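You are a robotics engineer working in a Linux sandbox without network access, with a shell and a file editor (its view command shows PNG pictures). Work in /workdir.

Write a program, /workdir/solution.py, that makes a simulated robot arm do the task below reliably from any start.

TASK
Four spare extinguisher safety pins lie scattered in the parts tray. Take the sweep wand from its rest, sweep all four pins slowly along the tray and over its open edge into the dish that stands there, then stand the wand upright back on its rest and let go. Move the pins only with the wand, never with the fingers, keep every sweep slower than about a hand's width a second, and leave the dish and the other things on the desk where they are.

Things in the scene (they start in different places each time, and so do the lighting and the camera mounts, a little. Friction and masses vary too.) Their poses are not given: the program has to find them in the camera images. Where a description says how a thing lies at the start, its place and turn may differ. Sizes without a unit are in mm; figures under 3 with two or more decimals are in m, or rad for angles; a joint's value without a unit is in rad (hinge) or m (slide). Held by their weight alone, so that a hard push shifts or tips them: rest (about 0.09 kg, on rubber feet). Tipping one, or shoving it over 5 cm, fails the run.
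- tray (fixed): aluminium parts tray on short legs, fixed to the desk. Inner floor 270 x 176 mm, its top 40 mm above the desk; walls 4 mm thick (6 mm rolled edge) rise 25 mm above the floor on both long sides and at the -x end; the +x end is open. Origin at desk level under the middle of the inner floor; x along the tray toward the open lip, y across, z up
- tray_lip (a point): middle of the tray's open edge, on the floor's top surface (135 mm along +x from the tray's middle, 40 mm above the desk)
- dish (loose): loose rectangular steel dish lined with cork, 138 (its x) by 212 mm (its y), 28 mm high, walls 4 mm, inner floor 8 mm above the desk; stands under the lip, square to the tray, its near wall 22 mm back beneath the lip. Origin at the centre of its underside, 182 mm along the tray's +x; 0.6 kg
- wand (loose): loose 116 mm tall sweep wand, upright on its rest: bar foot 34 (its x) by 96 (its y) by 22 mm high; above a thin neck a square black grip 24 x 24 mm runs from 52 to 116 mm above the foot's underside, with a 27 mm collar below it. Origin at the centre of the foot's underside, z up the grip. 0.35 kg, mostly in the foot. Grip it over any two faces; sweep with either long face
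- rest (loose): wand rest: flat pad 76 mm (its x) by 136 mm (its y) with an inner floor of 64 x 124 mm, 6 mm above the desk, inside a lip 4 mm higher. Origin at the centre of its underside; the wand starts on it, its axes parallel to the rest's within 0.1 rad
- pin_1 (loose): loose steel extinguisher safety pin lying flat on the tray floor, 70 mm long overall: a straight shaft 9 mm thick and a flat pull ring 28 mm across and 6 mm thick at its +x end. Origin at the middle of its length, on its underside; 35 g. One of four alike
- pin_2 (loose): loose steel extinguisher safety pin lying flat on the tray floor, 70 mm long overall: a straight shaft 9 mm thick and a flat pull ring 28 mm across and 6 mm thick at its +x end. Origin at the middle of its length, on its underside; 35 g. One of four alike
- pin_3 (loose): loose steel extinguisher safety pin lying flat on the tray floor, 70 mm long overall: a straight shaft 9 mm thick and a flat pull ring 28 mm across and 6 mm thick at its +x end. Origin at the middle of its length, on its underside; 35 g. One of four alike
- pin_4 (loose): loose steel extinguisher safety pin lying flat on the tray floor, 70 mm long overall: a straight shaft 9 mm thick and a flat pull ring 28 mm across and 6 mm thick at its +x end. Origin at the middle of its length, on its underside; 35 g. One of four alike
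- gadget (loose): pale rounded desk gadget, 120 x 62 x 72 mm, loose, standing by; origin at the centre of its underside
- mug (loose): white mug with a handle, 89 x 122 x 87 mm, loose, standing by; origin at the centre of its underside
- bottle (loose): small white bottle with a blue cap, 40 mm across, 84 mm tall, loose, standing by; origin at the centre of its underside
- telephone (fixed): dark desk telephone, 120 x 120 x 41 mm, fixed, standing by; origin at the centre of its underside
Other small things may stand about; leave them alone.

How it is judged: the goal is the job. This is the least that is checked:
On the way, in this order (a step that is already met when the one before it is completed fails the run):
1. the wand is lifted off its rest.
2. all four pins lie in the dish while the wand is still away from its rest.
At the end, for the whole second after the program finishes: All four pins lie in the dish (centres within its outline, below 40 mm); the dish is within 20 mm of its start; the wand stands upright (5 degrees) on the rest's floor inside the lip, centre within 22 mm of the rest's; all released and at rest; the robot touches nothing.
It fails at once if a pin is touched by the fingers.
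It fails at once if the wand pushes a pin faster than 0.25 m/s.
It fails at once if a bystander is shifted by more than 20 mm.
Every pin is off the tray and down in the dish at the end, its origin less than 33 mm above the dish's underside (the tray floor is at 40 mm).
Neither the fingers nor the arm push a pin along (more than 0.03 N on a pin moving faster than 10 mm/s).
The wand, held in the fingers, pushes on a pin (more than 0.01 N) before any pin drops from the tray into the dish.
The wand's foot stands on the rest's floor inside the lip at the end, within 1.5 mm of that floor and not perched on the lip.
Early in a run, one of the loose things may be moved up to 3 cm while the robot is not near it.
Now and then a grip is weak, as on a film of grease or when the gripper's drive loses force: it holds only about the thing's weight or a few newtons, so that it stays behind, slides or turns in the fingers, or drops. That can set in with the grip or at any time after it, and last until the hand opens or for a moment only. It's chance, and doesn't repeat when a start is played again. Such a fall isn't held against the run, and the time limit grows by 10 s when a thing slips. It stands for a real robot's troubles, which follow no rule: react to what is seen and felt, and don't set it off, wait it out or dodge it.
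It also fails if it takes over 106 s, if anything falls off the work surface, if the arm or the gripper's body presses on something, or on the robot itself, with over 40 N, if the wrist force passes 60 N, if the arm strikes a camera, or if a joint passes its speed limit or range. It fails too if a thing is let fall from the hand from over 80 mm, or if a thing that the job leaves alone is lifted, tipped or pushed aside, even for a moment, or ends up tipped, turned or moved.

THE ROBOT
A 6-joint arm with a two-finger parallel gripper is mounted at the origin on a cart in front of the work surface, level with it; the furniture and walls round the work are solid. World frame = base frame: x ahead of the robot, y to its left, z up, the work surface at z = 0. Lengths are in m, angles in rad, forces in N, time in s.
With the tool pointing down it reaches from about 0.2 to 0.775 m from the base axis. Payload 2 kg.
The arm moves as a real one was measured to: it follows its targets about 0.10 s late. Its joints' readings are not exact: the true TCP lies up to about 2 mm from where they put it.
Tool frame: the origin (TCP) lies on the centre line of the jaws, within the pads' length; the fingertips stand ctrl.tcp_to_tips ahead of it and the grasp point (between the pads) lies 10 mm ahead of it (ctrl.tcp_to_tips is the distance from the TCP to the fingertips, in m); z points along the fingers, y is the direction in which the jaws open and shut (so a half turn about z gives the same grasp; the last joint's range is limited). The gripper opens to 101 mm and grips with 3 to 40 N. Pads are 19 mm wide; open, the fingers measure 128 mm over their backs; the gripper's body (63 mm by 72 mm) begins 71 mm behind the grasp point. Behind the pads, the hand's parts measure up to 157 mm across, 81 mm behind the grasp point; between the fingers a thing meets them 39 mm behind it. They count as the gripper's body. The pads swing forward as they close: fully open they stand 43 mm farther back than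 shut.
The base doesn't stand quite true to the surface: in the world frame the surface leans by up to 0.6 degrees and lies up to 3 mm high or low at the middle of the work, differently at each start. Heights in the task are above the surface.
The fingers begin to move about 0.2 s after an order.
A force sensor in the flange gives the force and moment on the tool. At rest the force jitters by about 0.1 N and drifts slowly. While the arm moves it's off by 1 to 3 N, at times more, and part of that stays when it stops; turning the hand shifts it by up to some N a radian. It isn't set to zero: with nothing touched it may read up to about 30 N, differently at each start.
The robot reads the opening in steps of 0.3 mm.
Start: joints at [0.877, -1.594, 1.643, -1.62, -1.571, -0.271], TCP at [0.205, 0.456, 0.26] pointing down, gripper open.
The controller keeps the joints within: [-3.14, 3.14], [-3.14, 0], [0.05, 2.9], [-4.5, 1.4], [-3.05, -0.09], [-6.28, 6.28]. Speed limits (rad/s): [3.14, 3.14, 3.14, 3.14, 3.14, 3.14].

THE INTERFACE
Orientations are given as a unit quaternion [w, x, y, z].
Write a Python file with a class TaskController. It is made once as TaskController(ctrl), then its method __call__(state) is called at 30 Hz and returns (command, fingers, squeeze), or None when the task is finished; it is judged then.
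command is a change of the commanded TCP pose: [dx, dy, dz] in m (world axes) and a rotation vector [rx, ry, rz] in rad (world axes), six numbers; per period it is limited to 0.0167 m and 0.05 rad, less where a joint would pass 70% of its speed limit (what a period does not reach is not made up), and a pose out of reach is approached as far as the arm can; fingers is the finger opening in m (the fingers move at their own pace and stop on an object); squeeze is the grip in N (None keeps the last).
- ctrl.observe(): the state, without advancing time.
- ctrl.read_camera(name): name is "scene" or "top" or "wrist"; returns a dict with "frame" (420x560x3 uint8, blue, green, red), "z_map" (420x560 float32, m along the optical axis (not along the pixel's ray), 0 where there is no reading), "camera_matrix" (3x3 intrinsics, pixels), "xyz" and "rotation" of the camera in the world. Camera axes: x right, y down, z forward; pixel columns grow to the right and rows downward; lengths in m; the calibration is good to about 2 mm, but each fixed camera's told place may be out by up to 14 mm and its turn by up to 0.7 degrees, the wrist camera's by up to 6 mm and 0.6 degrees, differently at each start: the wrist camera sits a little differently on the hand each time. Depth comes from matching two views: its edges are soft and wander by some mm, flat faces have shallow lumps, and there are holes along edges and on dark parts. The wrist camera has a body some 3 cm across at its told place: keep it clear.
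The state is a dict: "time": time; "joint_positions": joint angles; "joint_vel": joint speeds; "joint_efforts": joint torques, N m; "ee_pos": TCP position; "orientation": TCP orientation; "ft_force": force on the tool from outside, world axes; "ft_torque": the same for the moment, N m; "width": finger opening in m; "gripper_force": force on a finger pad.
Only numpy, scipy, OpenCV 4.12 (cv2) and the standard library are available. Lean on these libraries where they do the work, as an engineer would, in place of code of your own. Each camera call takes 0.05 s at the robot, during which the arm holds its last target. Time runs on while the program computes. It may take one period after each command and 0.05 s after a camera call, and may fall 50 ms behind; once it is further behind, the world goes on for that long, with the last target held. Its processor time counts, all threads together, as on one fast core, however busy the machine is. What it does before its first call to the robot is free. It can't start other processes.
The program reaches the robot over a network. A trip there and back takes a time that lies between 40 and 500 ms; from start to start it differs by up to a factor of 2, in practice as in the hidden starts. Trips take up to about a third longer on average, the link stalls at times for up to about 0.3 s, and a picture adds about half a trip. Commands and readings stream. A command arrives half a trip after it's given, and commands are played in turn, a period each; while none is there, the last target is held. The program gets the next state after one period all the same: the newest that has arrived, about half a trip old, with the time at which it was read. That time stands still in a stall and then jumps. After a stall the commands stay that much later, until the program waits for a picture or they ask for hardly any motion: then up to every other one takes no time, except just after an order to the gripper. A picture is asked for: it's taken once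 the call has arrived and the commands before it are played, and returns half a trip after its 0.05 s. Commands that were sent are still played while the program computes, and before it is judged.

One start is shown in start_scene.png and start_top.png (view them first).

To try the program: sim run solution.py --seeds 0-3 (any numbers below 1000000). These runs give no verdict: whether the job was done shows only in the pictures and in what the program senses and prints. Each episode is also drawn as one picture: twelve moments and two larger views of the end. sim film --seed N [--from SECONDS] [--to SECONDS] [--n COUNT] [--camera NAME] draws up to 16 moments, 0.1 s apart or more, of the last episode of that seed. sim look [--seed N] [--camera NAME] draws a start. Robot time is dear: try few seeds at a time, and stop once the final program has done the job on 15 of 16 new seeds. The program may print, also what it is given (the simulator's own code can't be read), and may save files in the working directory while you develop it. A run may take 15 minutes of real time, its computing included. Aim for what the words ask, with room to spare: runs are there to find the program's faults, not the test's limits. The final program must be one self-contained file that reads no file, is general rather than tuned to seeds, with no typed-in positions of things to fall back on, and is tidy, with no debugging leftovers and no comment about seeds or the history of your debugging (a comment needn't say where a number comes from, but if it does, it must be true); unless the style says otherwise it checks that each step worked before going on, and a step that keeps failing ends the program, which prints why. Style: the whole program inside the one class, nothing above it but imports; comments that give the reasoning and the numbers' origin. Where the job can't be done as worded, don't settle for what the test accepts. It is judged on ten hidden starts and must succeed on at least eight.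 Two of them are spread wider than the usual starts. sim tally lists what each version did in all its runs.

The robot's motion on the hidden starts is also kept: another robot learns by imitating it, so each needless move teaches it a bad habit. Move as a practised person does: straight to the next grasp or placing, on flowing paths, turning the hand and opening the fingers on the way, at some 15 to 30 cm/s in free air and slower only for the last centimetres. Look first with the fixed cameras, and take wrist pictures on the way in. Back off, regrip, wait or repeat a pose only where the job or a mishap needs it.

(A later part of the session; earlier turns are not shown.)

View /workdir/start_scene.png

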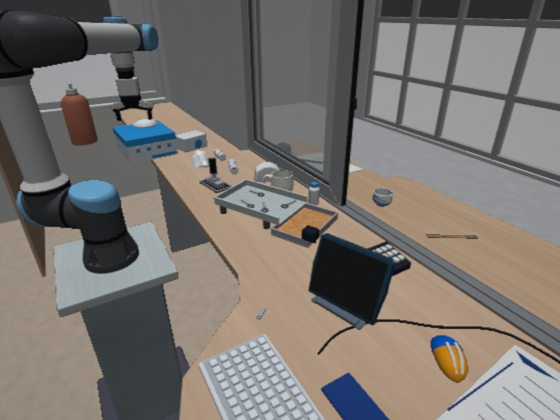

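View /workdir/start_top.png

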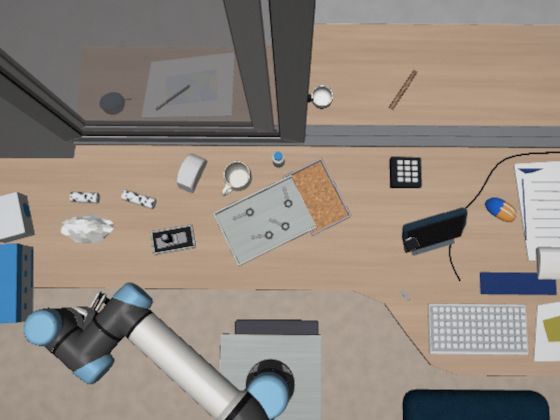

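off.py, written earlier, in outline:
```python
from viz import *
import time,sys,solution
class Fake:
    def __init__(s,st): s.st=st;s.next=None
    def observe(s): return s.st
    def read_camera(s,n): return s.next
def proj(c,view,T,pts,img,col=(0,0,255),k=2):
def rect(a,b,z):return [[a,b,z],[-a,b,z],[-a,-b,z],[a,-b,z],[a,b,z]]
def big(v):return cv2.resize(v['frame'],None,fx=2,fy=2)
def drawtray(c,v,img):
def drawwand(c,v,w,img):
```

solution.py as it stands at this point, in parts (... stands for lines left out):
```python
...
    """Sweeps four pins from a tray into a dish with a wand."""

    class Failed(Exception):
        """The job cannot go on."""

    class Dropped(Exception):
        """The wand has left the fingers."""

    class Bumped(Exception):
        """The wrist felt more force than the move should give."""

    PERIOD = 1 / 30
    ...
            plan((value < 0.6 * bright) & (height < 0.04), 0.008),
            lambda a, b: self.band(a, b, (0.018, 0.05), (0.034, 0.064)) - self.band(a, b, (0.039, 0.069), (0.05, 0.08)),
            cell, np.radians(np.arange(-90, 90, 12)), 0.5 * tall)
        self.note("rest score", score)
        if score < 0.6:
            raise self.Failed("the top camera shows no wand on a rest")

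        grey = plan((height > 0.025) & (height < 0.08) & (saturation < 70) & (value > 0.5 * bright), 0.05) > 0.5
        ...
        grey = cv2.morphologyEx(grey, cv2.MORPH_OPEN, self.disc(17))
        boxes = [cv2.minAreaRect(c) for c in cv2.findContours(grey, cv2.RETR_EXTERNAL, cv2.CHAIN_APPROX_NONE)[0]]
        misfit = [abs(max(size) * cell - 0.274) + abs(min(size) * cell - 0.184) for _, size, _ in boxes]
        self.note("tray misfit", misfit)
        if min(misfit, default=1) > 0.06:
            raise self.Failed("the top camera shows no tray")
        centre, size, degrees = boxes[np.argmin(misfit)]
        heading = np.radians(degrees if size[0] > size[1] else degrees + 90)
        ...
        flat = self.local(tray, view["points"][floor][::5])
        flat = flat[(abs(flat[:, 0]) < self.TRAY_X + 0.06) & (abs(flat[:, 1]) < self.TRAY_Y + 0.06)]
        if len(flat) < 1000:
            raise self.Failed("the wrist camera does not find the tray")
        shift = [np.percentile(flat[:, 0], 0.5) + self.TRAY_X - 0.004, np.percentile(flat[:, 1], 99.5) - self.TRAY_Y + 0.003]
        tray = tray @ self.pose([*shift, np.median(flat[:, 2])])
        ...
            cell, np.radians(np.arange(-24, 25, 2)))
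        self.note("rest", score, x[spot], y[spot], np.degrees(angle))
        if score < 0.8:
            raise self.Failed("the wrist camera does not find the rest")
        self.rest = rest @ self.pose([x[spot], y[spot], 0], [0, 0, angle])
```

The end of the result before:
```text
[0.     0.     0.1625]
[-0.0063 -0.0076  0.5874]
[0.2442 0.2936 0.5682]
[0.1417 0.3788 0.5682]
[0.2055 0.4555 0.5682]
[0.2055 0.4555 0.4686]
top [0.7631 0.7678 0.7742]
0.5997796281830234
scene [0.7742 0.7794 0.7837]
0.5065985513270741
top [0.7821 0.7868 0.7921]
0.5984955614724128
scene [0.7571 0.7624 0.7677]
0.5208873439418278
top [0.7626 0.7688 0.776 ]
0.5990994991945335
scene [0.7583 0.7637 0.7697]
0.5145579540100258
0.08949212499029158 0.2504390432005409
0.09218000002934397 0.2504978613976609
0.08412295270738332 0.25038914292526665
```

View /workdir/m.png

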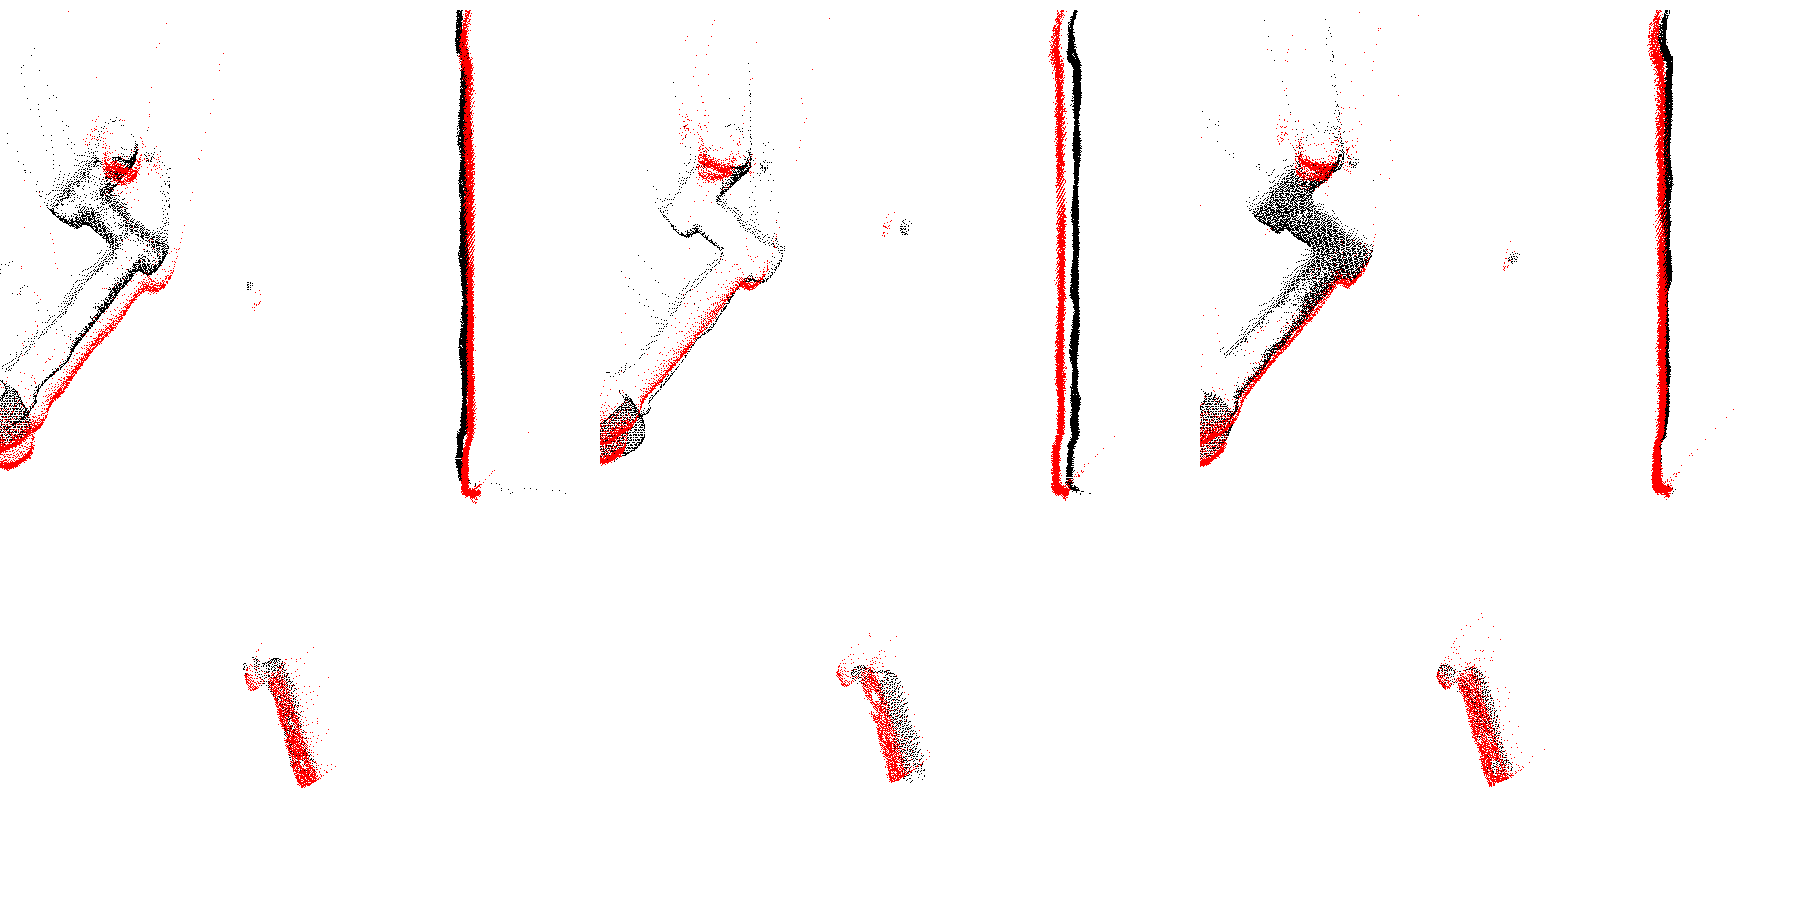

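```bash
cd /workdir; cp solution.py v1.py; cat > solution.py <<'E'
import itertools

import cv2
import numpy as np
from scipy.ndimage import convolve1d
from scipy.optimize import least_squares
from scipy.spatial import cKDTree
from scipy.spatial.transform import Rotation


class TaskController:
    """Sweeps four pins from a tray into a dish with a wand, then stands the wand on its rest.

    The top camera places the tray and the rest roughly; the wrist camera does the fine work.
    It sees the held wand and the tray in one picture, so that most of its mounting error
    cancels. The foot covers a little over half the tray's width, so a sweep runs along each
    long wall, and further ones follow only for pins that are still there. A pin too near the
    closed end for the foot to stand behind it is first raked forward with the wand leant back.

    The job is a generator that yields one command per period. Poses are 4 x 4 matrices, and
    moves are given for the wand (or, with an empty hand, for where the wand would be).
    """

    class Failed(Exception):
        """The job cannot go on."""

    class Dropped(Exception):
        """The wand is not in the fingers."""

    class Bumped(Exception):
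        """The wrist felt more force than the move should give."""

    PERIOD = 1 / 30

    # Sizes from the task description, in m; those named _X and _Y are half lengths.
    TRAY_X, TRAY_Y, TRAY_FLOOR = 0.135, 0.088, 0.040
    FOOT_X, FOOT_Y, FOOT_Z, WAND_Z = 0.017, 0.048, 0.022, 0.116
    REST_FLOOR = 0.006
    RING, SHAFT = 0.006, 0.009
    FOOT_CORNERS = np.array(list(itertools.product((-FOOT_X, FOOT_X), (-FOOT_Y, FOOT_Y), (0, FOOT_Z))))
    # The wand as boxes (centre, half sizes): foot, grip, and the boss on the foot as measured by depth.
    WAND_BOXES = np.array([[[0, 0, 0.011], [0.017, 0.048, 0.011]],
                           [[0, 0, 0.084], [0.012, 0.012, 0.032]],
                           [[0, 0, 0.0255], [0.014, 0.019, 0.0035]]])

    # Camera-side inner corner of an open fingertip in the tool frame: half the 19 mm pad, half
    # the 101 mm opening, and the 25 mm to the tips less their 43 mm swing.
    FINGERTIP = np.array([0.0095, 0.0505, -0.018])
    # This robot's hand, camera and all, stands turned about its axis from where the joints put it
    # (measured by hand-eye calibration). Ignored, it would skew a sweep by 5 mm.
    TWIST = -0.017

    GRIP_Z = 0.096  # TCP above the foot's underside: the grip's top stays 9 mm short of the palm
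    OPEN = 0.060  # 18 mm to spare on each side of the grip
    SQUEEZE = 25.0  # ample for a 3.5 N wand, which still slides before the wrist's 60 N limit
    CARRY_Z = 0.110  # the foot clears the 87 mm mug and the 65 mm tray walls
    HOVER = 0.0025  # the foot misses the floor but cannot ride over a 6 mm ring
    LANE = 0.035  # the foot's end runs 5 mm from a long wall
    ROOM = 0.039  # what the 34 mm foot needs between the closed end and a pin
    # Where along the tray the wand is held for a picture: behind the closed end, over the middle,
    # and between. Each shows what the hand hides from the others.
    LOOKS = (-0.18, 0.025, -0.08)
    # Speeds in m/s. A hand's width a second is about 0.09.
    FAST, NEAR, SLOW, SWEEP, AT_LIP = 0.25, 0.10, 0.03, 0.07, 0.05

    def __init__(self, ctrl):
        cv2.setNumThreads(1)  # all threads' time is charged
        self.wand_skin = self.sample_wand_skin()
        x, y = np.meshgrid(np.arange(-0.123, 0.13, 0.003), np.arange(-0.078, 0.08, 0.003))
        self.cells = np.dstack([x, y, np.zeros_like(x)])  # the tray's floor, less a strip along the walls
        self.unknown = np.ones(x.shape, bool)  # cells neither seen nor swept since pins last moved
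        self.last_lane = self.LANE  # so that the first sweep takes the side nearer the camera
        self.twist = self.pose(rotvec=[0, 0, self.TWIST])
        self.mount_fix, self.desk, self.desk_views = np.eye(4), np.zeros(3), []
        self.holding, self.in_hand, self.way_out = False, self.ideal_hold(), []
        self.ctrl = ctrl
        self.state = ctrl.observe()
        self.target = self.measured_hand()
        self.fingers, self.squeeze = self.OPEN, self.SQUEEZE
        self.job = self.run()

    def __call__(self, state):
        self.state = state
        try:
            return next(self.job, None)
        except (self.Failed, self.Dropped, self.Bumped) as why:
            print(f"Stopped: {why}.")
            return None

    # ---------------------------------------------------------------- the job

    def run(self):
        self.survey()
        self.find_fingertips()
        wand = yield from self.find_wand(self.rest)
        # The top camera is out by much the same at the tray as at the wand.
        self.tray[:2, 3] += wand[:2, 3] - self.rest[:2, 3]
        self.rest = self.level(wand)

        swept = False
        for _ in range(6):
            try:
                if wand is None and not self.holding:
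                    wand = yield from self.recover_wand()
                if not self.holding:
                    yield from self.grip(wand)
                if not swept:
                    swept, wand = yield from self.clear_tray()
                if swept:
                    wand = yield from self.put_back()
                    if self.stands_on_rest(wand):
                        print("Done: the tray is empty and the wand stands on its rest.")
                        return
                    print("The wand does not stand right on its rest; taking it again.")
            except self.Dropped as why:
                print(f"Mishap: {why}; looking for it.")
                self.holding, wand = False, None
            except self.Bumped as why:
                print(f"Mishap: {why}; backing off to look again.")
                wand = None
        raise self.Failed("six attempts have ended in mishaps")

    def find_wand(self, guess, rise=0.085):
        """Looks down from above the guess; 85 mm up, the fingertips are well clear of the grip."""
        yield from self.move([(self.raised(self.level(guess), rise), self.FAST)])
        yield from self.look()
        wand = self.standing_wand(guess)
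        if wand is None:
            wand = self.fallen_wand(guess)
        if wand is None:
            raise self.Failed("the wrist camera does not find the wand")
        return wand

    def grip(self, wand):
        """Takes the grip across the wand's x, so that the pads bear the sweeping force squarely."""
        if self.tilt(wand) > np.radians(35):
            yield from self.stand_up(wand)
            raise self.Dropped("the wand had fallen over and has been stood up")
        if not self.arm_clears(wand):
            raise self.Failed("the wand stands where the hand cannot get at it")
        above = [wand @ self.pose([0, 0, z]) for z in (0.05, 0.01)]
        yield from self.move([(above[0], self.FAST), (above[1], 0.15), (wand, 0.06)])
        yield from self.close()

    def close(self):
        self.held_at = self.target @ self.in_hand
        self.fingers = 0.0
        yield from self.wait(1.5, lambda: self.state["width"] < 0.027 and self.grip_is_firm())
        if not 0.020 < self.state["width"] < 0.028:
            raise self.Dropped("the fingers did not close on the wand's 24 mm grip")
        self.holding = True

    def release(self):
        self.holding, self.in_hand = False, self.ideal_hold()
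        self.fingers, self.squeeze = self.OPEN, self.SQUEEZE
        if not (yield from self.wait(2.0, lambda: self.state["width"] > 0.035)):
            raise self.Failed("the fingers do not open")

    def clear_tray(self):
        """Looks and strokes in turn. Returns (True, None) once the tray is empty, or
        (False, the wand's pose) if the wand has had to be set down for a new grip."""
        behind = self.local(self.tray, (self.target @ self.in_hand)[:3, 3])[0] < -0.08
        looks = list(self.LOOKS if behind else self.LOOKS[1:])
        for _ in range(12):
            # 7 mm off the centre line, the near wall is still in the picture.
            yield from self.carry(self.on_tray(looks.pop(0), -0.007, self.CARRY_Z - self.TRAY_FLOOR))
            yield from self.look()
            self.fit_held_wand()
            self.fit_tray()
            pins, seen = self.tray_contents()
            self.unknown &= ~seen
            blind, hiding = self.blind_spots()
            self.note("pins", len(pins), len(blind), len(hiding), pins[:, 0].min() if len(pins) else None)
            if not len(pins) and not len(hiding):
                return True, None
            if self.has_slipped():
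                print("Mishap: the wand is slipping; setting it down for a new grip.")
                spot = self.free_spot(np.vstack([pins[:, :2], blind]))
                return False, (yield from self.put_back() if spot is None else self.put_down(spot))
            if not len(pins) and looks:
                continue
            self.unknown[:] = True
            if len(pins) and pins[:, 0].min() < -self.TRAY_X + self.ROOM:
                yield from self.rake(*self.plan_rake(pins))
                looks = list(self.LOOKS)
            else:
                yield from self.sweep(*self.plan_sweep(pins[:, :2], blind, hiding))
                self.unknown = abs(self.cells[..., 1] - self.last_lane) > self.FOOT_Y
                looks = list(self.LOOKS[1:])
        raise self.Failed("pins keep staying on the tray")

    def plan_sweep(self, pins, blind, hiding):
        """Gives a sweep's start, end and lane in the tray's frame."""
        across = np.r_[pins[:, 1], hiding[:, 1]]
        if np.ptp(across) < 0.08:
            lane = (across.min() + across.max()) / 2
        else:
            lane = across.min() + 0.03 if self.last_lane > 0 else across.max() - 0.03
        lane = np.clip(lane, -self.LANE, self.LANE)
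        spots = np.vstack([pins, blind])
        along = spots[abs(spots[:, 1] - lane) < self.FOOT_Y + 0.004, 0]
        start = np.clip(along.min() - self.FOOT_X - 0.010, -self.TRAY_X + self.FOOT_X + 0.003, 0.085)
        # The face goes 27 mm past the lip, to push over a pin that tips in nose first. One found
        # hanging or leaning there is followed for nearly its whole length.
        leaning = (pins[:, 0] > self.TRAY_X).any()
        return start, self.TRAY_X + (0.045 if leaning else 0.010), lane

    def sweep(self, start, end, lane):
        self.note("sweep", start, end, lane)
        self.last_lane = lane
        yield from self.move([(self.on_tray(start, lane, 0.045), self.FAST),
                              (self.on_tray(start, lane, 0.012), self.NEAR),
                              (self.on_tray(start, lane, self.HOVER), self.SLOW),
                              (self.on_tray(0.09, lane, self.HOVER), self.SWEEP),
                              (self.on_tray(end, lane, self.HOVER), self.AT_LIP)], limit=12)
        # The way to the next picture leads back anyway; lifting over the floor keeps the wand
        # out of the dish should it stay behind.
        self.way_out = [(self.on_tray(0.105, lane, 0.010), 0.08)]

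    def plan_rake(self, pins):
        """Gives the wand's pose on the tray, and the length of pull, that best draws pins off the closed end.

        Leant back, the foot needs only 22 mm x sin(lean) behind its rear bottom edge, the heel,
        and its sloping underside drags whatever stands higher than the heel. Rolled or turned as
        well, it can pass over the end of a pin that nearly touches the wall and catch another part.
        """
        pins = pins[pins[:, 0] < 0][::3]
        x, y, top, label = pins.T
        stuck = [label == n for n in np.unique(label[x < -self.TRAY_X + self.ROOM + 0.002])]
        plans = []
        for angles in itertools.product((32, 26, 20, 15), (0, -8, 8, -16, 16), (0, -12, 12, -24, 24)):
            lean, roll, turn = np.radians(angles)
            attitude = self.pose(rotvec=Rotation.from_euler("yxz", [-lean, roll, turn]).as_rotvec())
            corners = self.apply(attitude, self.FOOT_CORNERS)
            low, high = corners.min(0), corners.max(0)
            for lane in np.linspace(-self.TRAY_Y + 0.005 - low[1], self.TRAY_Y - 0.005 - high[1], 9):
                # As far back as the wall allows, then as low as the floor and the pins allow.
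                pose = attitude.copy()
                pose[:2, 3] = -self.TRAY_X + 0.003 - low[0], lane
                relative = self.local(pose, pins[:, :3])
                under = (abs(relative[:, 0]) < self.FOOT_X + 0.003) & (abs(relative[:, 1]) < self.FOOT_Y + 0.003)
                pose[2, 3] = (relative[under, 2] / pose[2, 2] + 0.001).max(initial=0.002 - low[2])
                heel_x, heel_y, heel_z = self.apply(pose, self.FOOT_CORNERS[[0, 2]]).T
                bite, ahead = top - np.interp(y, heel_y, heel_z), x - np.interp(y, heel_y, heel_x)
                catch = (bite > 0.001) & (ahead > 0) & (y > heel_y[0] + 0.004) & (y < heel_y[1] - 0.004)
                merit, pull = 0, 0
                for pin in stuck:
                    caught = pin & catch
                    if caught.sum() >= 5:
                        # A deep, steep and wide catch holds best. A pin caught ahead of its rear
                        # end swings round behind the foot and needs a longer pull.
                        trail = x[caught].min() - x[pin].min()
                        merit += (min(np.sort(bite[caught])[-5], 0.003) / 0.003 + 4 * min(np.sin(lean), 0.4)
                                  + 15 * min(np.ptp(y[caught]), 0.03) - 15 * trail)
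                        pull = max(pull, ahead[caught].min() - self.TRAY_X + 0.05 - x[pin].min() + 0.3 * trail)
                if merit > 0:
                    off_centre = abs(lane - y[stuck[0]].mean())
                    plans.append((merit - 0.1 * lean - abs(roll) - 1.5 * abs(turn) - off_centre, pose, pull, angles))
        for merit, pose, pull, angles in sorted(plans, key=lambda plan: -plan[0]):
            if self.arm_clears(self.tray @ pose):
                self.note("rake", merit, pull, angles, pose[:3, 3])
                return pose, pull
        raise self.Failed("a pin lies where the wand cannot get behind it")

    def rake(self, pose, pull):
        def shifted(x, z):
            return self.on_tray(x, 0, z) @ pose

        yield from self.move([(shifted(0.003, 0.045), self.FAST), (shifted(0, 0.012), self.NEAR),
                              (shifted(0, 0), self.SLOW)], limit=12)
        # The pull is a move of its own: still sinking, the slope would pinch the pin, not drag it.
        yield from self.move([(shifted(pull, 0), self.AT_LIP)], limit=12)
        self.way_out = [(shifted(pull - 0.003, 0.012), 0.06)]

    def put_back(self):
        yield from self.carry(self.raised(self.level(self.rest), self.CARRY_Z - self.REST_FLOOR))
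        yield from self.look()
        self.fit_held_wand()
        self.fit_rest()
        wand = yield from self.put_down(self.rest)
        self.fit_rest()
        return wand

    def put_down(self, spot):
        """Stands the wand on the spot, lets go, and returns its pose as seen from above."""
        # Letting go 0.7 mm up allows for the height's error; the arm would press with some 30 N a mm.
        yield from self.move([(self.raised(spot, 0.05), self.FAST), (self.raised(spot, 0.010), self.NEAR),
                              (self.raised(spot, 0.0007), self.SLOW)], limit=15)
        yield from self.release()
        return (yield from self.find_wand(spot))

    def stands_on_rest(self, wand):
        """Perched on the 4 mm lip the wand would be 2 mm high at its middle, and lean by over 2 degrees."""
        corners = self.local(self.rest, self.apply(wand, self.FOOT_CORNERS[::2]))
        self.note("end", corners.mean(0), np.degrees(self.tilt(wand)))
        inside = (abs(corners[:, :2]) < [0.032, 0.062]).all()
        return inside and abs(corners[:, 2].mean()) < 0.0018 and self.tilt(wand) < np.radians(4)

    # ---------------------------------------------------------------- mishaps

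    def grip_is_firm(self):
        return self.state["gripper_force"] > 0.5 * self.squeeze

    def has_slipped(self):
        """A sound grip keeps the wand within about 1 mm and 2 degrees of where it was taken."""
        slip = np.linalg.inv(self.ideal_hold()) @ self.in_hand
        return abs(slip[2, 3]) > 0.005 or self.tilt(slip) > np.radians(5) or not self.grip_is_firm()

    def free_spot(self, taken):
        """The nearest place on the tray's floor with 5 mm to spare round the foot, if there is one."""
        here = self.local(self.tray, (self.target @ self.in_hand)[:3, 3])[:2]
        spots = [spot for spot in itertools.product(np.arange(-0.11, 0.1, 0.005), np.linspace(-0.03, 0.03, 7))
                 if not (abs(taken - spot) < [self.FOOT_X + 0.005, self.FOOT_Y + 0.005]).all(1).any()]
        return self.on_tray(*min(spots, key=lambda spot: np.linalg.norm(here - spot)), 0) if spots else None

    def recover_wand(self):
        """Opens the hand, rises clear of a wand standing in the tray, and looks where it was last held."""
        self.unknown[:] = True
        self.in_hand = self.ideal_hold()
        self.fingers, self.squeeze = self.OPEN, self.SQUEEZE
        guess = self.on_desk(*self.held_at[:2, 3], self.yaw(self.held_at), 0)
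        yield from self.carry(self.raised(guess, 0.135))
        return (yield from self.find_wand(guess, 0.135))

    def stand_up(self, wand):
        """Pinches a lying wand lightly from above and swings it up about its foot's edge, like a lid."""
        hinge = np.cross(wand[:3, 2], [0, 0, 1])
        hinge /= np.linalg.norm(hinge)
        sole = self.apply(wand, self.FOOT_CORNERS[::2])
        pivot = sole[np.argsort(sole[:, 2])[:2]].mean(0)
        yaw = np.arctan2(hinge[1], hinge[0])
        yaw += np.pi * (np.cos(yaw - self.yaw(self.tray) + np.pi / 4) < 0)  # camera away from the far side
        pinch = self.apply(wand, np.array([0, 0, 0.098]))
        points = self.points[self.off_hand]
        others = points[self.wand_distance(self.local(wand, points)) > 0.006]
        x, y, z = self.local(self.pose(pinch, [0, 0, yaw]), others).T
        # The fingertips go 8 mm past the grip's axis, or stop 4 mm above whatever lies under them.
        tips = np.sort(np.r_[z[(abs(x) < 0.048) & (abs(y) < 0.015)] + 0.004, [-0.008] * 20])[-20]
        crowded = ((abs(x) < 0.08) & (abs(y) < 0.03) & (z > tips + 0.035)).sum() > 20
        down = self.pose([0, 0, tips + self.ctrl.tcp_to_tips - self.GRIP_Z], [0, 0, yaw])
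        arc = [self.pose(pivot + Rotation.from_rotvec(hinge * angle).apply(pinch - pivot)) @ down
               for angle in np.linspace(0, self.tilt(wand), 10)]
        self.note("stand up", np.degrees(self.tilt(wand)), tips, crowded)
        if tips > 0.007 or crowded or not self.arm_clears(arc[0]):
            raise self.Failed("the wand has fallen where the fingers cannot get at it")
        yield from self.move([(self.raised(arc[0], 0.06), self.FAST), (self.raised(arc[0], 0.012), self.NEAR),
                              (arc[0], self.SLOW)], limit=15)
        self.squeeze = 6.0  # bears half the wand's weight, yet lets it turn between the pads
        yield from self.close()
        yield from self.move([(pose, 0.06) for pose in arc[1:]])
        yield from self.release()

    # ---------------------------------------------------------------- motion

    def carry(self, goal):
        """Leaves by the last stroke's way out, rises straight up, and flows on to the goal."""
        way, self.way_out = self.way_out, []
        last = way[-1][0] if way else self.target @ self.in_hand
        if last[2, 3] < goal[2, 3] - 0.02:
            way.append((self.raised(last, goal[2, 3] - 0.01 - last[2, 3]), 0.18))
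        yield from self.move(way + [(goal, self.FAST)])

    def move(self, waypoints, limit=25.0):
        """Runs through (pose, speed) waypoints without stopping, watching the grip and the force.

        Straight legs are smoothed over 0.45 s, which rounds the corners and eases both ends.
        Turning at 1.1 rad/s keeps every joint under the speed at which commands get cut short.
        """
        start, to_hand = self.target @ self.in_hand, np.linalg.inv(self.in_hand)
        knots, times = [np.r_[start[:3, 3], 0, 0, 0]], [0.0]
        for pose, speed in waypoints:
            knots.append(np.r_[pose[:3, 3], Rotation.from_matrix(pose[:3, :3] @ start[:3, :3].T).as_rotvec()])
            leg = knots[-1] - knots[-2]
            times.append(times[-1] + max(np.linalg.norm(leg[:3]) / speed, np.linalg.norm(leg[3:]) / 1.1))
        if times[-1] < 1e-4:
            return
        ticks = np.arange(-5, times[-1] / self.PERIOD + 7) * self.PERIOD
        path = np.column_stack([np.interp(ticks, times, knot) for knot in np.transpose(knots)])
        window = np.hanning(15)[1:-1]
        zero = np.array(self.state["ft_force"])
        free = self.measured_hand()
        for point in convolve1d(path, window / window.sum(), axis=0, mode="nearest"):
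            pose = self.pose(point[:3], point[3:])
            pose[:3, :3] = pose[:3, :3] @ start[:3, :3]
            yield self.command(pose @ to_hand)
            if self.holding:
                if self.state["width"] < 0.018:
                    raise self.Dropped("the wand has slipped from the fingers")
                if self.state["gripper_force"] > 0.5:
                    self.held_at = self.measured_hand() @ self.in_hand
            force = np.linalg.norm(self.state["ft_force"] - zero)
            if force < limit / 3:
                free = self.measured_hand()
            # The sensor's zero shifts by up to some 4 N a radian as the hand turns.
            elif force > limit + 4 * np.linalg.norm(point[3:]):
                self.way_out = [(self.raised(free @ self.in_hand, 0.002), self.FAST)]
                raise self.Bumped(f"the wrist felt {force:.0f} N")

    def wait(self, seconds, done=lambda: False):
        for _ in range(round(seconds / self.PERIOD)):
            if done():
                return True
            yield self.command(self.target)
        return False

    def command(self, hand):
        turn = Rotation.from_matrix(hand[:3, :3] @ self.target[:3, :3].T).as_rotvec()
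        step = np.r_[hand[:3, 3] - self.target[:3, 3], turn]
        self.target = hand
        return step, self.fingers, self.squeeze

    def arm_clears(self, wand):
        """Tests balls along the hand and wrist against the tall things that the top camera saw.

        The wrist ends 0.36 m above the TCP and is some 45 mm in radius; the rest is margin.
        """
        spine = np.outer(self.GRIP_Z + np.array([0.08, 0.16, 0.24, 0.33]), [0, 0, 1])
        spine = self.apply(wand, spine)
        hits = self.tall_things.query_ball_point(self.local(self.tray, spine), 0.07, return_length=True)
        return hits.max() < 5 and np.hypot(*spine[-1, :2]) < 0.775

    def note(self, *a):
        pass

    # ---------------------------------------------------------------- frames

    @staticmethod
    def pose(position=(0, 0, 0), rotvec=(0, 0, 0)):
        matrix = np.eye(4)
        matrix[:3, :3] = Rotation.from_rotvec(rotvec).as_matrix()
        matrix[:3, 3] = position
        return matrix

    @classmethod
    def quat_pose(cls, position, quaternion):
        return cls.pose(position, Rotation.from_quat(quaternion, scalar_first=True).as_rotvec())

    @staticmethod
    def apply(pose, points):
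        return points @ pose[:3, :3].T + pose[:3, 3]

    @staticmethod
    def local(pose, points):
        return (points - pose[:3, 3]) @ pose[:3, :3]

    @staticmethod
    def yaw(pose):
        return np.arctan2(pose[1, 0], pose[0, 0])

    @staticmethod
    def tilt(pose):
        return np.arccos(np.clip(pose[2, 2], -1, 1))

    @staticmethod
    def raised(pose, height):
        pose = pose.copy()
        pose[2, 3] += height
        return pose

    @staticmethod
    def heights(points, plane):
        """Heights above the plane z = ax + by + c, given as (a, b, c)."""
        return points[..., 2] - points[..., :2] @ plane[:2] - plane[2]

    def on_desk(self, x, y, yaw, height):
        a, b, c = self.desk
        return self.pose([x, y, a * x + b * y + c + height], [b, -a, 0]) @ self.pose(rotvec=[0, 0, yaw])

    def level(self, pose):
        return self.on_desk(*pose[:2, 3], self.yaw(pose), self.heights(pose[:3, 3], self.desk))

    def on_tray(self, x, y, z):
        return self.tray @ self.pose([x, y, z])

    def measured_hand(self):
        return self.quat_pose(self.state["ee_pos"], self.state["orientation"]) @ self.twist

    def ideal_hold(self):
        """The wand in the tool frame: its x along the jaws, its y pointing away from the camera."""
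        return np.array([[0, -1, 0, 0], [-1, 0, 0, 0], [0, 0, -1, self.GRIP_Z], [0, 0, 0, 1.0]])

    # ---------------------------------------------------------------- pictures

    def picture(self, name):
        """Takes a picture and keeps its colours, its points in the camera's frame and the camera's told pose."""
        shot = self.ctrl.read_camera(name)
        self.state = self.ctrl.observe()
        self.frame, self.lens = shot["frame"], shot["camera_matrix"]
        self.depth = np.where(shot["z_map"] > 0, shot["z_map"], np.nan)
        rows, cols = np.indices(self.depth.shape)
        rays = np.dstack([cols, rows, np.ones_like(rows)]) @ np.linalg.inv(self.lens).T
        self.cloud = rays * self.depth[..., None]
        self.camera = self.quat_pose(shot["xyz"], shot["rotation"])
        return shot

    def look(self):
        """Takes a wrist picture and puts its points into the world, with the mounting error taken out."""
        yield from self.wait(0.1)  # the arm's lag
        self.picture("wrist")
        self.hand = self.camera @ np.linalg.inv(self.mount) @ self.twist
        if np.linalg.norm(self.hand[:3, 3] - self.target[:3, 3]) > 0.004:
            self.target = self.hand  # the controller has cut commands short
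        self.calibrate(self.hand)
        self.camera = self.hand @ self.mount @ self.mount_fix
        self.points = self.apply(self.camera, self.cloud)
        self.height = self.heights(self.points, self.desk)
        self.off_hand = self.local(self.hand, self.points)[..., 2] > self.ctrl.tcp_to_tips + 0.005

    def pixels(self, points):
        projected = self.local(self.camera, points) @ self.lens.T
        return (projected[..., :2] / projected[..., 2:]).astype(np.float32)

    def sample(self, image, points):
        """The image's values at a grid of points in the world."""
        return cv2.remap(image.astype(np.float32), self.pixels(points), None, cv2.INTER_LINEAR)

    @staticmethod
    def morph(mask, operation, size):
        disc = cv2.getStructuringElement(cv2.MORPH_ELLIPSE, (size, size))
        return cv2.morphologyEx(mask.astype(np.uint8), operation, disc, borderType=cv2.BORDER_REPLICATE) > 0

    @staticmethod
    def blobs(mask, least):
        """The mask's connected parts of at least so many pixels."""
        count, labels, stats, _ = cv2.connectedComponentsWithStats(mask.astype(np.uint8))
        return [labels == n for n in range(1, count) if stats[n, cv2.CC_STAT_AREA] >= least]

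    @staticmethod
    def fit_plane(points, plane, tolerances):
        design = np.c_[points[:, :2], np.ones(len(points))]
        for tolerance in tolerances:
            near = abs(design @ plane - points[:, 2]) < tolerance
            plane = np.linalg.lstsq(design[near], points[near, 2], rcond=None)[0]
        return plane, points[near]

    @staticmethod
    def match_frame(image, cell, angles, inner, edge, outer, bonus=0.0):
        """Finds a rectangle that is high from the inner half sizes to its edge and low from there to the
        outer ones, in a plan view. Returns the contrast, the cell and the angle."""
        u, v = np.meshgrid(*[np.arange(-round(0.095 / cell), round(0.095 / cell) + 1) * cell] * 2)
        found = []
        for angle in angles:
            c, s = np.cos(angle), np.sin(angle)
            a, b, d = [(abs(c * u + s * v) < x) & (abs(c * v - s * u) < y) for x, y in (inner, edge, outer)]
            kernel = (b & ~a) / (b & ~a).sum() - (d & ~b) / (d & ~b).sum()
            score = cv2.filter2D(image, -1, kernel.astype(np.float32), borderType=cv2.BORDER_CONSTANT) + bonus
            found.append((score.max(), np.unravel_index(score.argmax(), score.shape), angle))
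        return max(found)

    # ---------------------------------------------------------------- the first survey and calibration

    def survey(self):
        """Finds the rest, the tray and the tall things about them with the top camera."""
        self.picture("top")
        points = self.apply(self.camera, self.cloud)
        ahead = (np.hypot(points[..., 0], points[..., 1]) < 0.775) & (points[..., 0] > 0.2)
        low = ahead & (abs(points[..., 2]) < 0.06)
        desk = points[low][::7]
        plane, _ = self.fit_plane(desk, [0, 0, np.percentile(desk[:, 2], 35)], (0.02, 0.012, 0.008, 0.008))
        height = np.nan_to_num(self.heights(points, plane))
        _, saturation, value = cv2.split(cv2.cvtColor(self.frame, cv2.COLOR_BGR2HSV))
        bright = np.median(value[low])
        cell = 0.005
        x, y = np.meshgrid(np.arange(0.1, 0.85, cell), np.arange(-0.75, 0.75, cell))

        def plan(image, level):
            return self.sample(image, np.dstack([x, y, plane[0] * x + plane[1] * y + plane[2] + level]))

        # The rest is a low dark frame round the wand's bright foot, with the tall grip in its middle.
        tall = cv2.blur(plan((height > 0.06) & (height < 0.15), 0.1), (5, 5))
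        score, spot, angle = self.match_frame(
            plan((value < 0.6 * bright) & (height < 0.04), 0.008), cell, np.radians(np.arange(-90, 90, 12)),
            (0.018, 0.05), (0.036, 0.066), (0.05, 0.08), 0.5 * tall)
        self.note("rest score", score)
        if score < 0.6:
            raise self.Failed("the top camera shows no wand on a rest")

        # The tray is the raised grey rectangle of its size; its open end is the one at the cork.
        grey = plan((height > 0.025) & (height < 0.08) & (saturation < 70) & (value > 0.5 * bright), 0.05) > 0.5
        grey = self.morph(self.morph(grey, cv2.MORPH_CLOSE, 5), cv2.MORPH_OPEN, 17)
        boxes = [cv2.minAreaRect(cv2.findNonZero(blob.astype(np.uint8))) for blob in self.blobs(grey, 500)]
        misfit = [abs(max(size) * cell - 0.274) + abs(min(size) * cell - 0.184) for _, size, _ in boxes]
        self.note("tray misfit", misfit)
        if min(misfit, default=1) > 0.08:
            raise self.Failed("the top camera shows no tray")
        centre, size, degrees = boxes[np.argmin(misfit)]
        heading = np.radians(degrees if size[0] > size[1] else degrees + 90)
        to_dish = 0.19 / cell * np.array([np.cos(heading), np.sin(heading)])
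        colour = plan(saturation, 0.008)
        ends = [cv2.getRectSubPix(colour, (9, 9), tuple(centre + sign * to_dish)).mean() for sign in (1, -1)]
        heading += np.pi * (ends[1] > ends[0])
        self.tray = self.on_desk(x[0, 0] + centre[0] * cell, y[0, 0] + centre[1] * cell, heading, self.TRAY_FLOOR)

        # Of the two like grasps, take the one that needs less turning before and after it.
        now = self.yaw(self.target @ self.in_hand)
        angle += np.pi * (np.cos(angle - now) + np.cos(angle - heading) < 0)
        self.rest = self.on_desk(x[spot], y[spot], angle, self.REST_FLOOR)
        self.held_at = self.rest

        # Tall things other than the wand and the arm are kept in the tray's frame, so that they
        # share the tray's later corrections.
        things = np.dstack([points[..., :2], height])[(height > 0.1) & (height < 0.7)]
        hand = self.target[:2, 3]
        on_arm = np.clip(things[:, :2] @ hand / (hand @ hand), 0, 1)[:, None] * hand
        keep = ((np.linalg.norm(things[:, :2] - on_arm, axis=1) > 0.25)
                & (np.linalg.norm(things[:, :2] - self.rest[:2, 3], axis=1) > 0.05))
        self.tall_things = cKDTree(self.local(self.tray, things[keep]))

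    def find_fingertips(self):
        """Finds the open fingertips' inner corners in the wrist picture, to a fraction of a pixel."""
        self.picture("wrist")
        hand = self.measured_hand()
        self.mount = self.twist @ np.linalg.inv(hand) @ self.camera
        self.camera = hand @ self.mount
        grey = cv2.cvtColor(self.frame, cv2.COLOR_BGR2GRAY).astype(np.float32)
        fingers = self.morph(self.apply(self.mount, self.cloud)[..., 2] < 0.03, cv2.MORPH_DILATE, 15)

        def edge(profiles):
            fall = np.maximum(-np.diff(profiles, axis=1), 0) ** 2
            return fall @ (np.arange(fall.shape[1]) + 0.5) / (fall.sum(1) + 1e-6)

        self.tip_pixels = []
        for side in (-1, 1):
            # The mounting error moves a tip by up to some 25 pixels. The left one is mirrored.
            u, v = self.pixels(self.apply(hand, self.FINGERTIP * [1, side, 1])).astype(int)
            cut = np.s_[v - 45:v + 70, u - 55:u + 56]
            patch, finger = grey[cut][:, ::side], fingers[cut][:, ::side]
            dark = finger & (patch < 0.5 * np.median(patch[~finger]))
            top = np.argmax(dark.sum(1) > 15)
            inner = int(np.median(dark[top + 15:top + 30].argmax(1)))
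            if not (5 <= top < 80 and 6 <= inner < 80):
                raise self.Failed("the wrist camera does not show the fingertips")
            row = top - 5 + np.median(edge(patch[top - 5:top + 6, inner + 18:inner + 34].T))
            rows = np.arange(top + 10, top + 31)
            cols = inner - 6 + edge(patch[rows, inner - 6:inner + 7])
            col = np.median(cols + 0.15 * (rows - row))  # in perspective the pad's edge slants by 0.15
            self.tip_pixels.append([u + side * (col - 55), v - 45 + row])
        self.calibrate(hand)

    def calibrate(self, hand):
        """Fits the wrist camera's mounting error and the desk's plane to all the pictures so far.

        The fingertips fix the camera's place and roll. Its tilt turns with the hand and the desk's
        lean does not, so views of the desk from two headings tell the two apart.
        """
        told = hand @ self.mount
        camera = told @ self.mount_fix
        points = self.apply(camera, self.cloud[::4, ::4].reshape(-1, 3))
        height = self.heights(points, self.desk)
        near = abs(height) < (0.004 if self.desk_views else 0.02)
        if near.sum() > 1000:
            guess = self.desk + [0, 0, np.median(height[near])]
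            plane, flat = self.fit_plane(points[near], guess, (0.004, 0.003, 0.002, 0.0015))
            normal = np.array([-plane[0], -plane[1], 1]) @ camera[:3, :3]
            trust = np.minimum(flat[:, :2].std(0) / 0.08, 1)  # a narrow patch says little about slope
            self.desk_views.append((told, self.local(camera, flat.mean(0)), normal, trust))
        tips = self.local(self.mount, self.FINGERTIP * [[1, -1, 1], [1, 1, 1]])

        def errors(p):
            """Each error is divided by its expected size: measured noise, or the stated tolerance."""
            fix = self.pose(p[:3], p[3:6])
            seen = self.local(fix, tips) @ self.lens.T
            terms = [(seen[:, :2] / seen[:, 2:] - self.tip_pixels).ravel() / 0.4,
                     p[:3] / 0.004, p[3:6] / 0.006, p[6:] / 0.01]
            for view, centre, up, weight in self.desk_views:
                true = view @ fix
                terms += [weight * ((true[:3, :3] @ up)[:2] + p[6:8]) / 0.001,
                          [self.heights(self.apply(true, centre), p[6:]) / 0.0007]]
            return np.concatenate(terms)

        fit = least_squares(errors, np.zeros(9), method="lm", x_scale=0.005)
        self.mount_fix, self.desk = self.pose(fit.x[:3], fit.x[3:6]), fit.x[6:]

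    # ---------------------------------------------------------------- seeing the wand

    def sample_wand_skin(self):
        """Points and normals on the foot's and grip's faces, kept 3 mm from the soft edges."""
        skin = []
        for (centre, half), axis, sign in itertools.product(self.WAND_BOXES[:2], range(3), (-1, 1)):
            spans = [[sign * h] if i == axis else np.linspace(0.003 - h, h - 0.003, int(h / 0.003))
                     for i, h in enumerate(half)]
            skin += [(centre + point, sign * np.eye(3)[axis]) for point in itertools.product(*spans)]
        return np.array(skin)

    def wand_distance(self, points):
        """Signed distance from the wand, for points in its frame."""
        over = abs(points[..., None, :] - self.WAND_BOXES[:, 0]) - self.WAND_BOXES[:, 1]
        return (np.linalg.norm(np.maximum(over, 0), axis=-1) + np.minimum(over.max(-1), 0)).min(-1)

    def agreement(self, wand, tolerance=0.003):
        """The share of the wand's visible skin that the depth confirms, less twice what it sees through."""
        points, normals = self.apply(wand, self.wand_skin[:, 0]), self.wand_skin[:, 1] @ wand[:3, :3].T
        rays = points - self.camera[:3, 3]
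        facing = -(rays * normals).sum(1) / np.linalg.norm(rays, axis=1)
        points, weight = points[facing > 0.2], facing[facing > 0.2]
        depth = cv2.remap(self.depth, self.pixels(points[None]), None, cv2.INTER_NEAREST, borderValue=np.nan)[0]
        beyond = (depth - self.local(self.camera, points)[:, 2]) * weight
        return weight @ ((abs(beyond) < tolerance) - 2.0 * (beyond > 2 * tolerance)) / weight.sum()

    def refine_wand(self, points, wand, free=(0, 1, 2, 3, 4, 5)):
        """Fits the wand to the points near it; free lists the shifts and turns of its own frame to use."""
        def moved(p):
            change = np.zeros(6)
            change[list(free)] = p
            return wand @ self.pose(change[:3], change[3:])

        for reach in (0.008, 0.003):
            near = points[abs(self.wand_distance(self.local(wand, points))) < reach]
            if len(near) < 30:
                break
            near = near[::len(near) // 600 + 1]
            wand = moved(least_squares(lambda p: self.wand_distance(self.local(moved(p), near)), np.zeros(len(free)),
                                       loss="soft_l1", f_scale=0.0007, x_scale="jac", max_nfev=10).x)
        return wand

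    def standing_wand(self, guess):
        """Finds an upright wand, on the desk, the rest or the tray, by the small top of its grip."""
        tall = self.morph(self.off_hand & (self.height > 0.1) & (self.height < 0.175), cv2.MORPH_OPEN, 3)
        for blob in self.blobs(tall, 300):
            top = self.points[blob]
            top = top[top[:, 2] > np.percentile(top[:, 2], 90) - 0.004]
            if np.ptp(top[:, :2], axis=0).max() > 0.045:
                continue
            top = np.r_[top[:, :2].mean(0), np.median(top[:, 2])]
            base = self.heights(top, self.desk) - self.WAND_Z
            near = self.points[self.off_hand & (self.height > base + 0.012)]
            near = near[np.linalg.norm(near[:, :2] - top[:2], axis=1) < 0.06][::2]
            turns = self.yaw(guess) + np.radians(np.arange(-90, 90, 6))
            wand = max((self.on_desk(*top[:2], turn, base) for turn in turns), key=self.agreement)
            wand = self.refine_wand(near, wand)
            self.note("wand", wand[:3, 3], self.yaw(wand), self.heights(wand[:3, 3], self.desk), np.degrees(self.tilt(wand)), self.agreement(wand))
            if self.tilt(wand) < np.radians(2):
                wand = self.refine_wand(near, self.level(wand), (0, 1, 2, 5))
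            if self.agreement(wand) > 0.4:
                return wand
        return None

    def fallen_wand(self, guess):
        """Finds a leaning or lying wand by its black grip, trying each way round for the foot."""
        value = self.frame.max(2)
        black = self.morph((value < 0.35 * np.median(value)) & ~(self.height < 0.012), cv2.MORPH_CLOSE, 5)
        black &= ~self.morph(np.isfinite(self.depth) & ~self.off_hand, cv2.MORPH_DILATE, 9)
        scene = self.points[::2, ::2][(self.off_hand & (self.height > 0.009))[::2, ::2]]
        tries = []
        for blob in self.blobs(self.morph(black, cv2.MORPH_OPEN, 11), 400):
            grip = self.points[blob & self.off_hand]
            if len(grip) < 100:
                continue
            centre = np.median(grip, axis=0)
            axis = np.linalg.eigh(np.cov(grip.T))[1][:, 2]
            ray = centre - self.camera[:3, 3]
            centre += 0.012 * ray / np.linalg.norm(ray)  # from the grip's face to its axis
            for up, spin, z in itertools.product((axis, -axis), np.radians(np.arange(0, 180, 15)), (0.075, 0.085, 0.095)):
                turn = Rotation.align_vectors(up, [0, 0, 1])[0] * Rotation.from_rotvec([0, 0, spin])
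                tries.append(self.pose(centre - z * up, turn.as_rotvec()))
        tries.sort(key=lambda wand: -self.agreement(wand, 0.006))
        fits = [self.refine_wand(scene, self.refine_wand(scene, wand)) for wand in tries[:4]]
        wand = max(fits, key=self.agreement, default=None)
        self.note("fallen", len(tries), [self.agreement(w) for w in fits], wand)
        if wand is None or self.agreement(wand) < 0.4:
            return None
        return wand @ self.pose(rotvec=[0, 0, np.pi * (np.cos(self.yaw(wand) - self.yaw(guess)) < 0)])

    def fit_held_wand(self):
        """Measures the wand in the hand. Between flat pads it can only slide and swing in their plane."""
        points = self.local(self.hand, self.points[::2, ::2].reshape(-1, 3))
        points = points[(abs(points[:, 1]) < 0.008) & (points[:, 2] > -0.015) & (points[:, 2] < 0.15)]
        wand = self.refine_wand(points, self.in_hand, (1, 2, 3))
        first = self.agreement(self.hand @ wand)
        if self.agreement(self.hand @ wand) < 0.5:
            tries = [self.pose(rotvec=[0, swing, 0]) @ self.pose([0, 0, slide]) @ self.ideal_hold()
                     for swing in np.radians(np.arange(-30, 31, 4)) for slide in np.arange(-0.009, 0.045, 0.004)]
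            wand = max(tries, key=lambda held: self.agreement(self.hand @ held))
            wand = self.refine_wand(points, wand, (1, 2, 3))
        off = np.linalg.inv(self.ideal_hold()) @ wand
        self.note("in hand", off[1:3, 3] * 1e3, np.degrees(self.tilt(off)), first, self.agreement(self.hand @ wand), self.state["gripper_force"])
        if self.agreement(self.hand @ wand) < 0.2:
            raise self.Dropped("the wrist camera shows no wand in the fingers")
        self.in_hand = wand

    # ---------------------------------------------------------------- seeing the tray and the rest

    def fit_tray(self):
        """Places the tray by its floor's outline, then exactly by its walls."""
        level = self.height - self.TRAY_FLOOR
        floor = abs(level) < 0.003
        floor &= self.morph(self.morph(floor, cv2.MORPH_CLOSE, 3), cv2.MORPH_OPEN, 15)
        tray = self.on_desk(*self.tray[:2, 3], self.yaw(self.tray), self.TRAY_FLOOR)
        flat = self.local(tray, self.points[floor][::5])
        flat = flat[(abs(flat[:, 0]) < self.TRAY_X + 0.06) & (abs(flat[:, 1]) < self.TRAY_Y + 0.06)]
        if len(flat) < 1000:
            raise self.Failed("the wrist camera does not find the tray")
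        # The closed end and the far side are in every look; depth blur takes 3 to 4 mm off the floor.
        tray = tray @ self.pose([np.percentile(flat[:, 0], 0.5) + self.TRAY_X - 0.004,
                                 np.percentile(flat[:, 1], 99.5) - self.TRAY_Y + 0.003, np.median(flat[:, 2])])
        walls = self.points[(level > 0.010) & (level < 0.021)]  # above the pins, below the rolled edge

        def off_wall(p, points, half_thickness):
            x, y, _ = self.local(tray @ self.pose([p[0], p[1], 0], [0, 0, p[2]]), points).T
            return abs(np.maximum(-x - self.TRAY_X, abs(y) - self.TRAY_Y) - 0.002) - half_thickness

        # The 4 mm walls are first taken as thin, so that no point settles on the wrong face.
        p = np.zeros(3)
        for reach, half in ((0.015, 0), (0.004, 0.002)):
            near = walls[off_wall(p, walls, half) < reach][::2]
            if len(near) < 200:
                raise self.Failed("the wrist camera does not find the tray's walls")
            p = least_squares(off_wall, p, args=(near, half), loss="soft_l1", f_scale=0.002, x_scale="jac").x
        self.tray = tray @ self.pose([p[0], p[1], 0], [0, 0, p[2]])
        self.note("tray", self.tray[:3, 3] * 1e3, np.degrees(self.yaw(self.tray)), np.median(flat[:, 2]) * 1e3, len(near))

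    def tray_contents(self):
        """Returns the pins on the tray or at its lip, as rows of (x, y, height of the top, blob number)
        in its frame, and which floor cells are in plain view."""
        x, y, z = np.moveaxis(self.local(self.tray, self.points), -1, 0)
        known = np.isfinite(z)
        smooth = cv2.blur(np.where(known, z, 0), (3, 3)) / np.maximum(cv2.blur(known * 1.0, (3, 3)), 1e-6)
        # The hand, the wand and holes in the depth hide the floor, and smear the depth 5 pixels round.
        clear = ~self.morph((z > 0.04) | self.morph(~known, cv2.MORPH_OPEN, 3), cv2.MORPH_DILATE, 11)
        inside = (x > -self.TRAY_X + 0.005) & (x < self.TRAY_X + 0.03) & (abs(y) < self.TRAY_Y - 0.006)
        raised = self.morph(clear & inside & (smooth > self.RING / 2), cv2.MORPH_OPEN, 3)
        crest = cv2.dilate(np.where(raised, smooth, 0), np.ones((7, 7), np.uint8))
        top = np.where(crest > 0.0072, self.SHAFT, self.RING)  # blurred, rings read under 6.5 mm, shafts over 8
        pins = [np.c_[x[blob], y[blob], top[blob], np.full(blob.sum(), n)]
                for n, blob in enumerate(part & known for part in self.blobs(raised, 40))]
        return np.vstack([np.empty((0, 4))] + pins), self.sample(clear, self.apply(self.tray, self.cells)) > 0.5

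    def blind_spots(self):
        """Returns the unknown floor cells, slivers aside, and those of them in patches that could hide a whole pin."""
        wide = self.morph(np.pad(self.unknown, 1), cv2.MORPH_OPEN, 7)[1:-1, 1:-1]
        patches = [self.cells[blob, :2] for blob in self.blobs(wide, 1)]
        hiding = [patch for patch in patches if np.ptp(patch, axis=0).max() > 0.055]
        return self.cells[wide, :2], np.vstack([np.empty((0, 2))] + hiding)

    def fit_rest(self):
        """Places the rest by its outline, which stands 6 to 10 mm above the desk."""
        cell = 0.002
        x, y = np.meshgrid(np.arange(-0.1, 0.1, cell), np.arange(-0.13, 0.13, cell))
        rest = self.on_desk(*self.rest[:2, 3], self.yaw(self.rest), self.REST_FLOOR)
        pad = ((self.height > 0.004) & (self.height < 0.013)) * 1.0 - (self.height < 0.003)
        image = self.sample(pad, self.apply(rest, np.dstack([x, y, np.zeros_like(x)])))
        score, spot, angle = self.match_frame(image, cell, np.radians(np.arange(-24, 25, 2)),
                                              (0.028, 0.058), (0.038, 0.068), (0.048, 0.078))
        self.note("rest", score, x[spot], y[spot], np.degrees(angle))
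        if score < 0.8:  # 2 would be a perfect outline with nothing hidden
            raise self.Failed("the wrist camera does not find the rest")
        self.rest = rest @ self.pose([x[spot], y[spot], 0], [0, 0, angle])
E
cat > replay.py <<'E'
from off import *
import glob
def done(g):
    try:
        while 1:next(g)
    except StopIteration as e:return e.value
def start(fn,quiet=False):
    p=pickle.load(open(fn,'rb'))['pics'];f,c=mk(p[1]['st'])
    if quiet:c.note=lambda *a:0
    f.next=p[0];c.survey();f.next=p[1];c.find_fingertips();return p,f,c
if __name__=='__main__':
  for fn in sys.argv[1:]:
    t=time.time();p,f,c=start(fn);print(time.time()-t)
    for i,q in enumerate(p[2:]):
        t=time.time();f.next=q;f.st=q['st'];done(c.look())
        if not q['holding']:
            w=c.standing_wand(c.rest);c.fallen_wand(c.rest)
            if i==0:c.tray[:2,3]+=w[:2,3]-c.rest[:2,3];c.rest=w
        else:
            c.fit_held_wand()
            if np.linalg.norm(c.hand[:2,3]-c.rest[:2,3])>.05:
                c.fit_tray();pins,seen=c.tray_contents();print('   pins',len(pins))
                if len(pins) and pins[:,0].min()<-.096:c.plan_rake(pins)
            else:c.fit_rest()
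        print('%.2f'%(time.time()-t))
E
python3 replay.py data/r16678645.pkl data/r16600401.pkl
```

```text
   rest score 0.95773256
   tray misfit [0.007]
1.4559884071350098
Traceback (most recent call last):
  File "/workdir/replay.py", line 15, in <module>
    t=time.time();f.next=q;f.st=q['st'];done(c.look())
                                        ~~~~^^^^^^^^^^
  File "/workdir/replay.py", line 5, in done
    while 1:next(g)
            ~~~~^^^
  File "/workdir/solution.py", line 507, in look
    self.off_hand = self.local(self.hand, self.points)[..., 2] > self.ctrl.tcp_to_tips + 0.005
                                                                 ^^^^^^^^^^^^^^^^^^^^^
AttributeError: 'Fake' object has no attribute 'tcp_to_tips'
```

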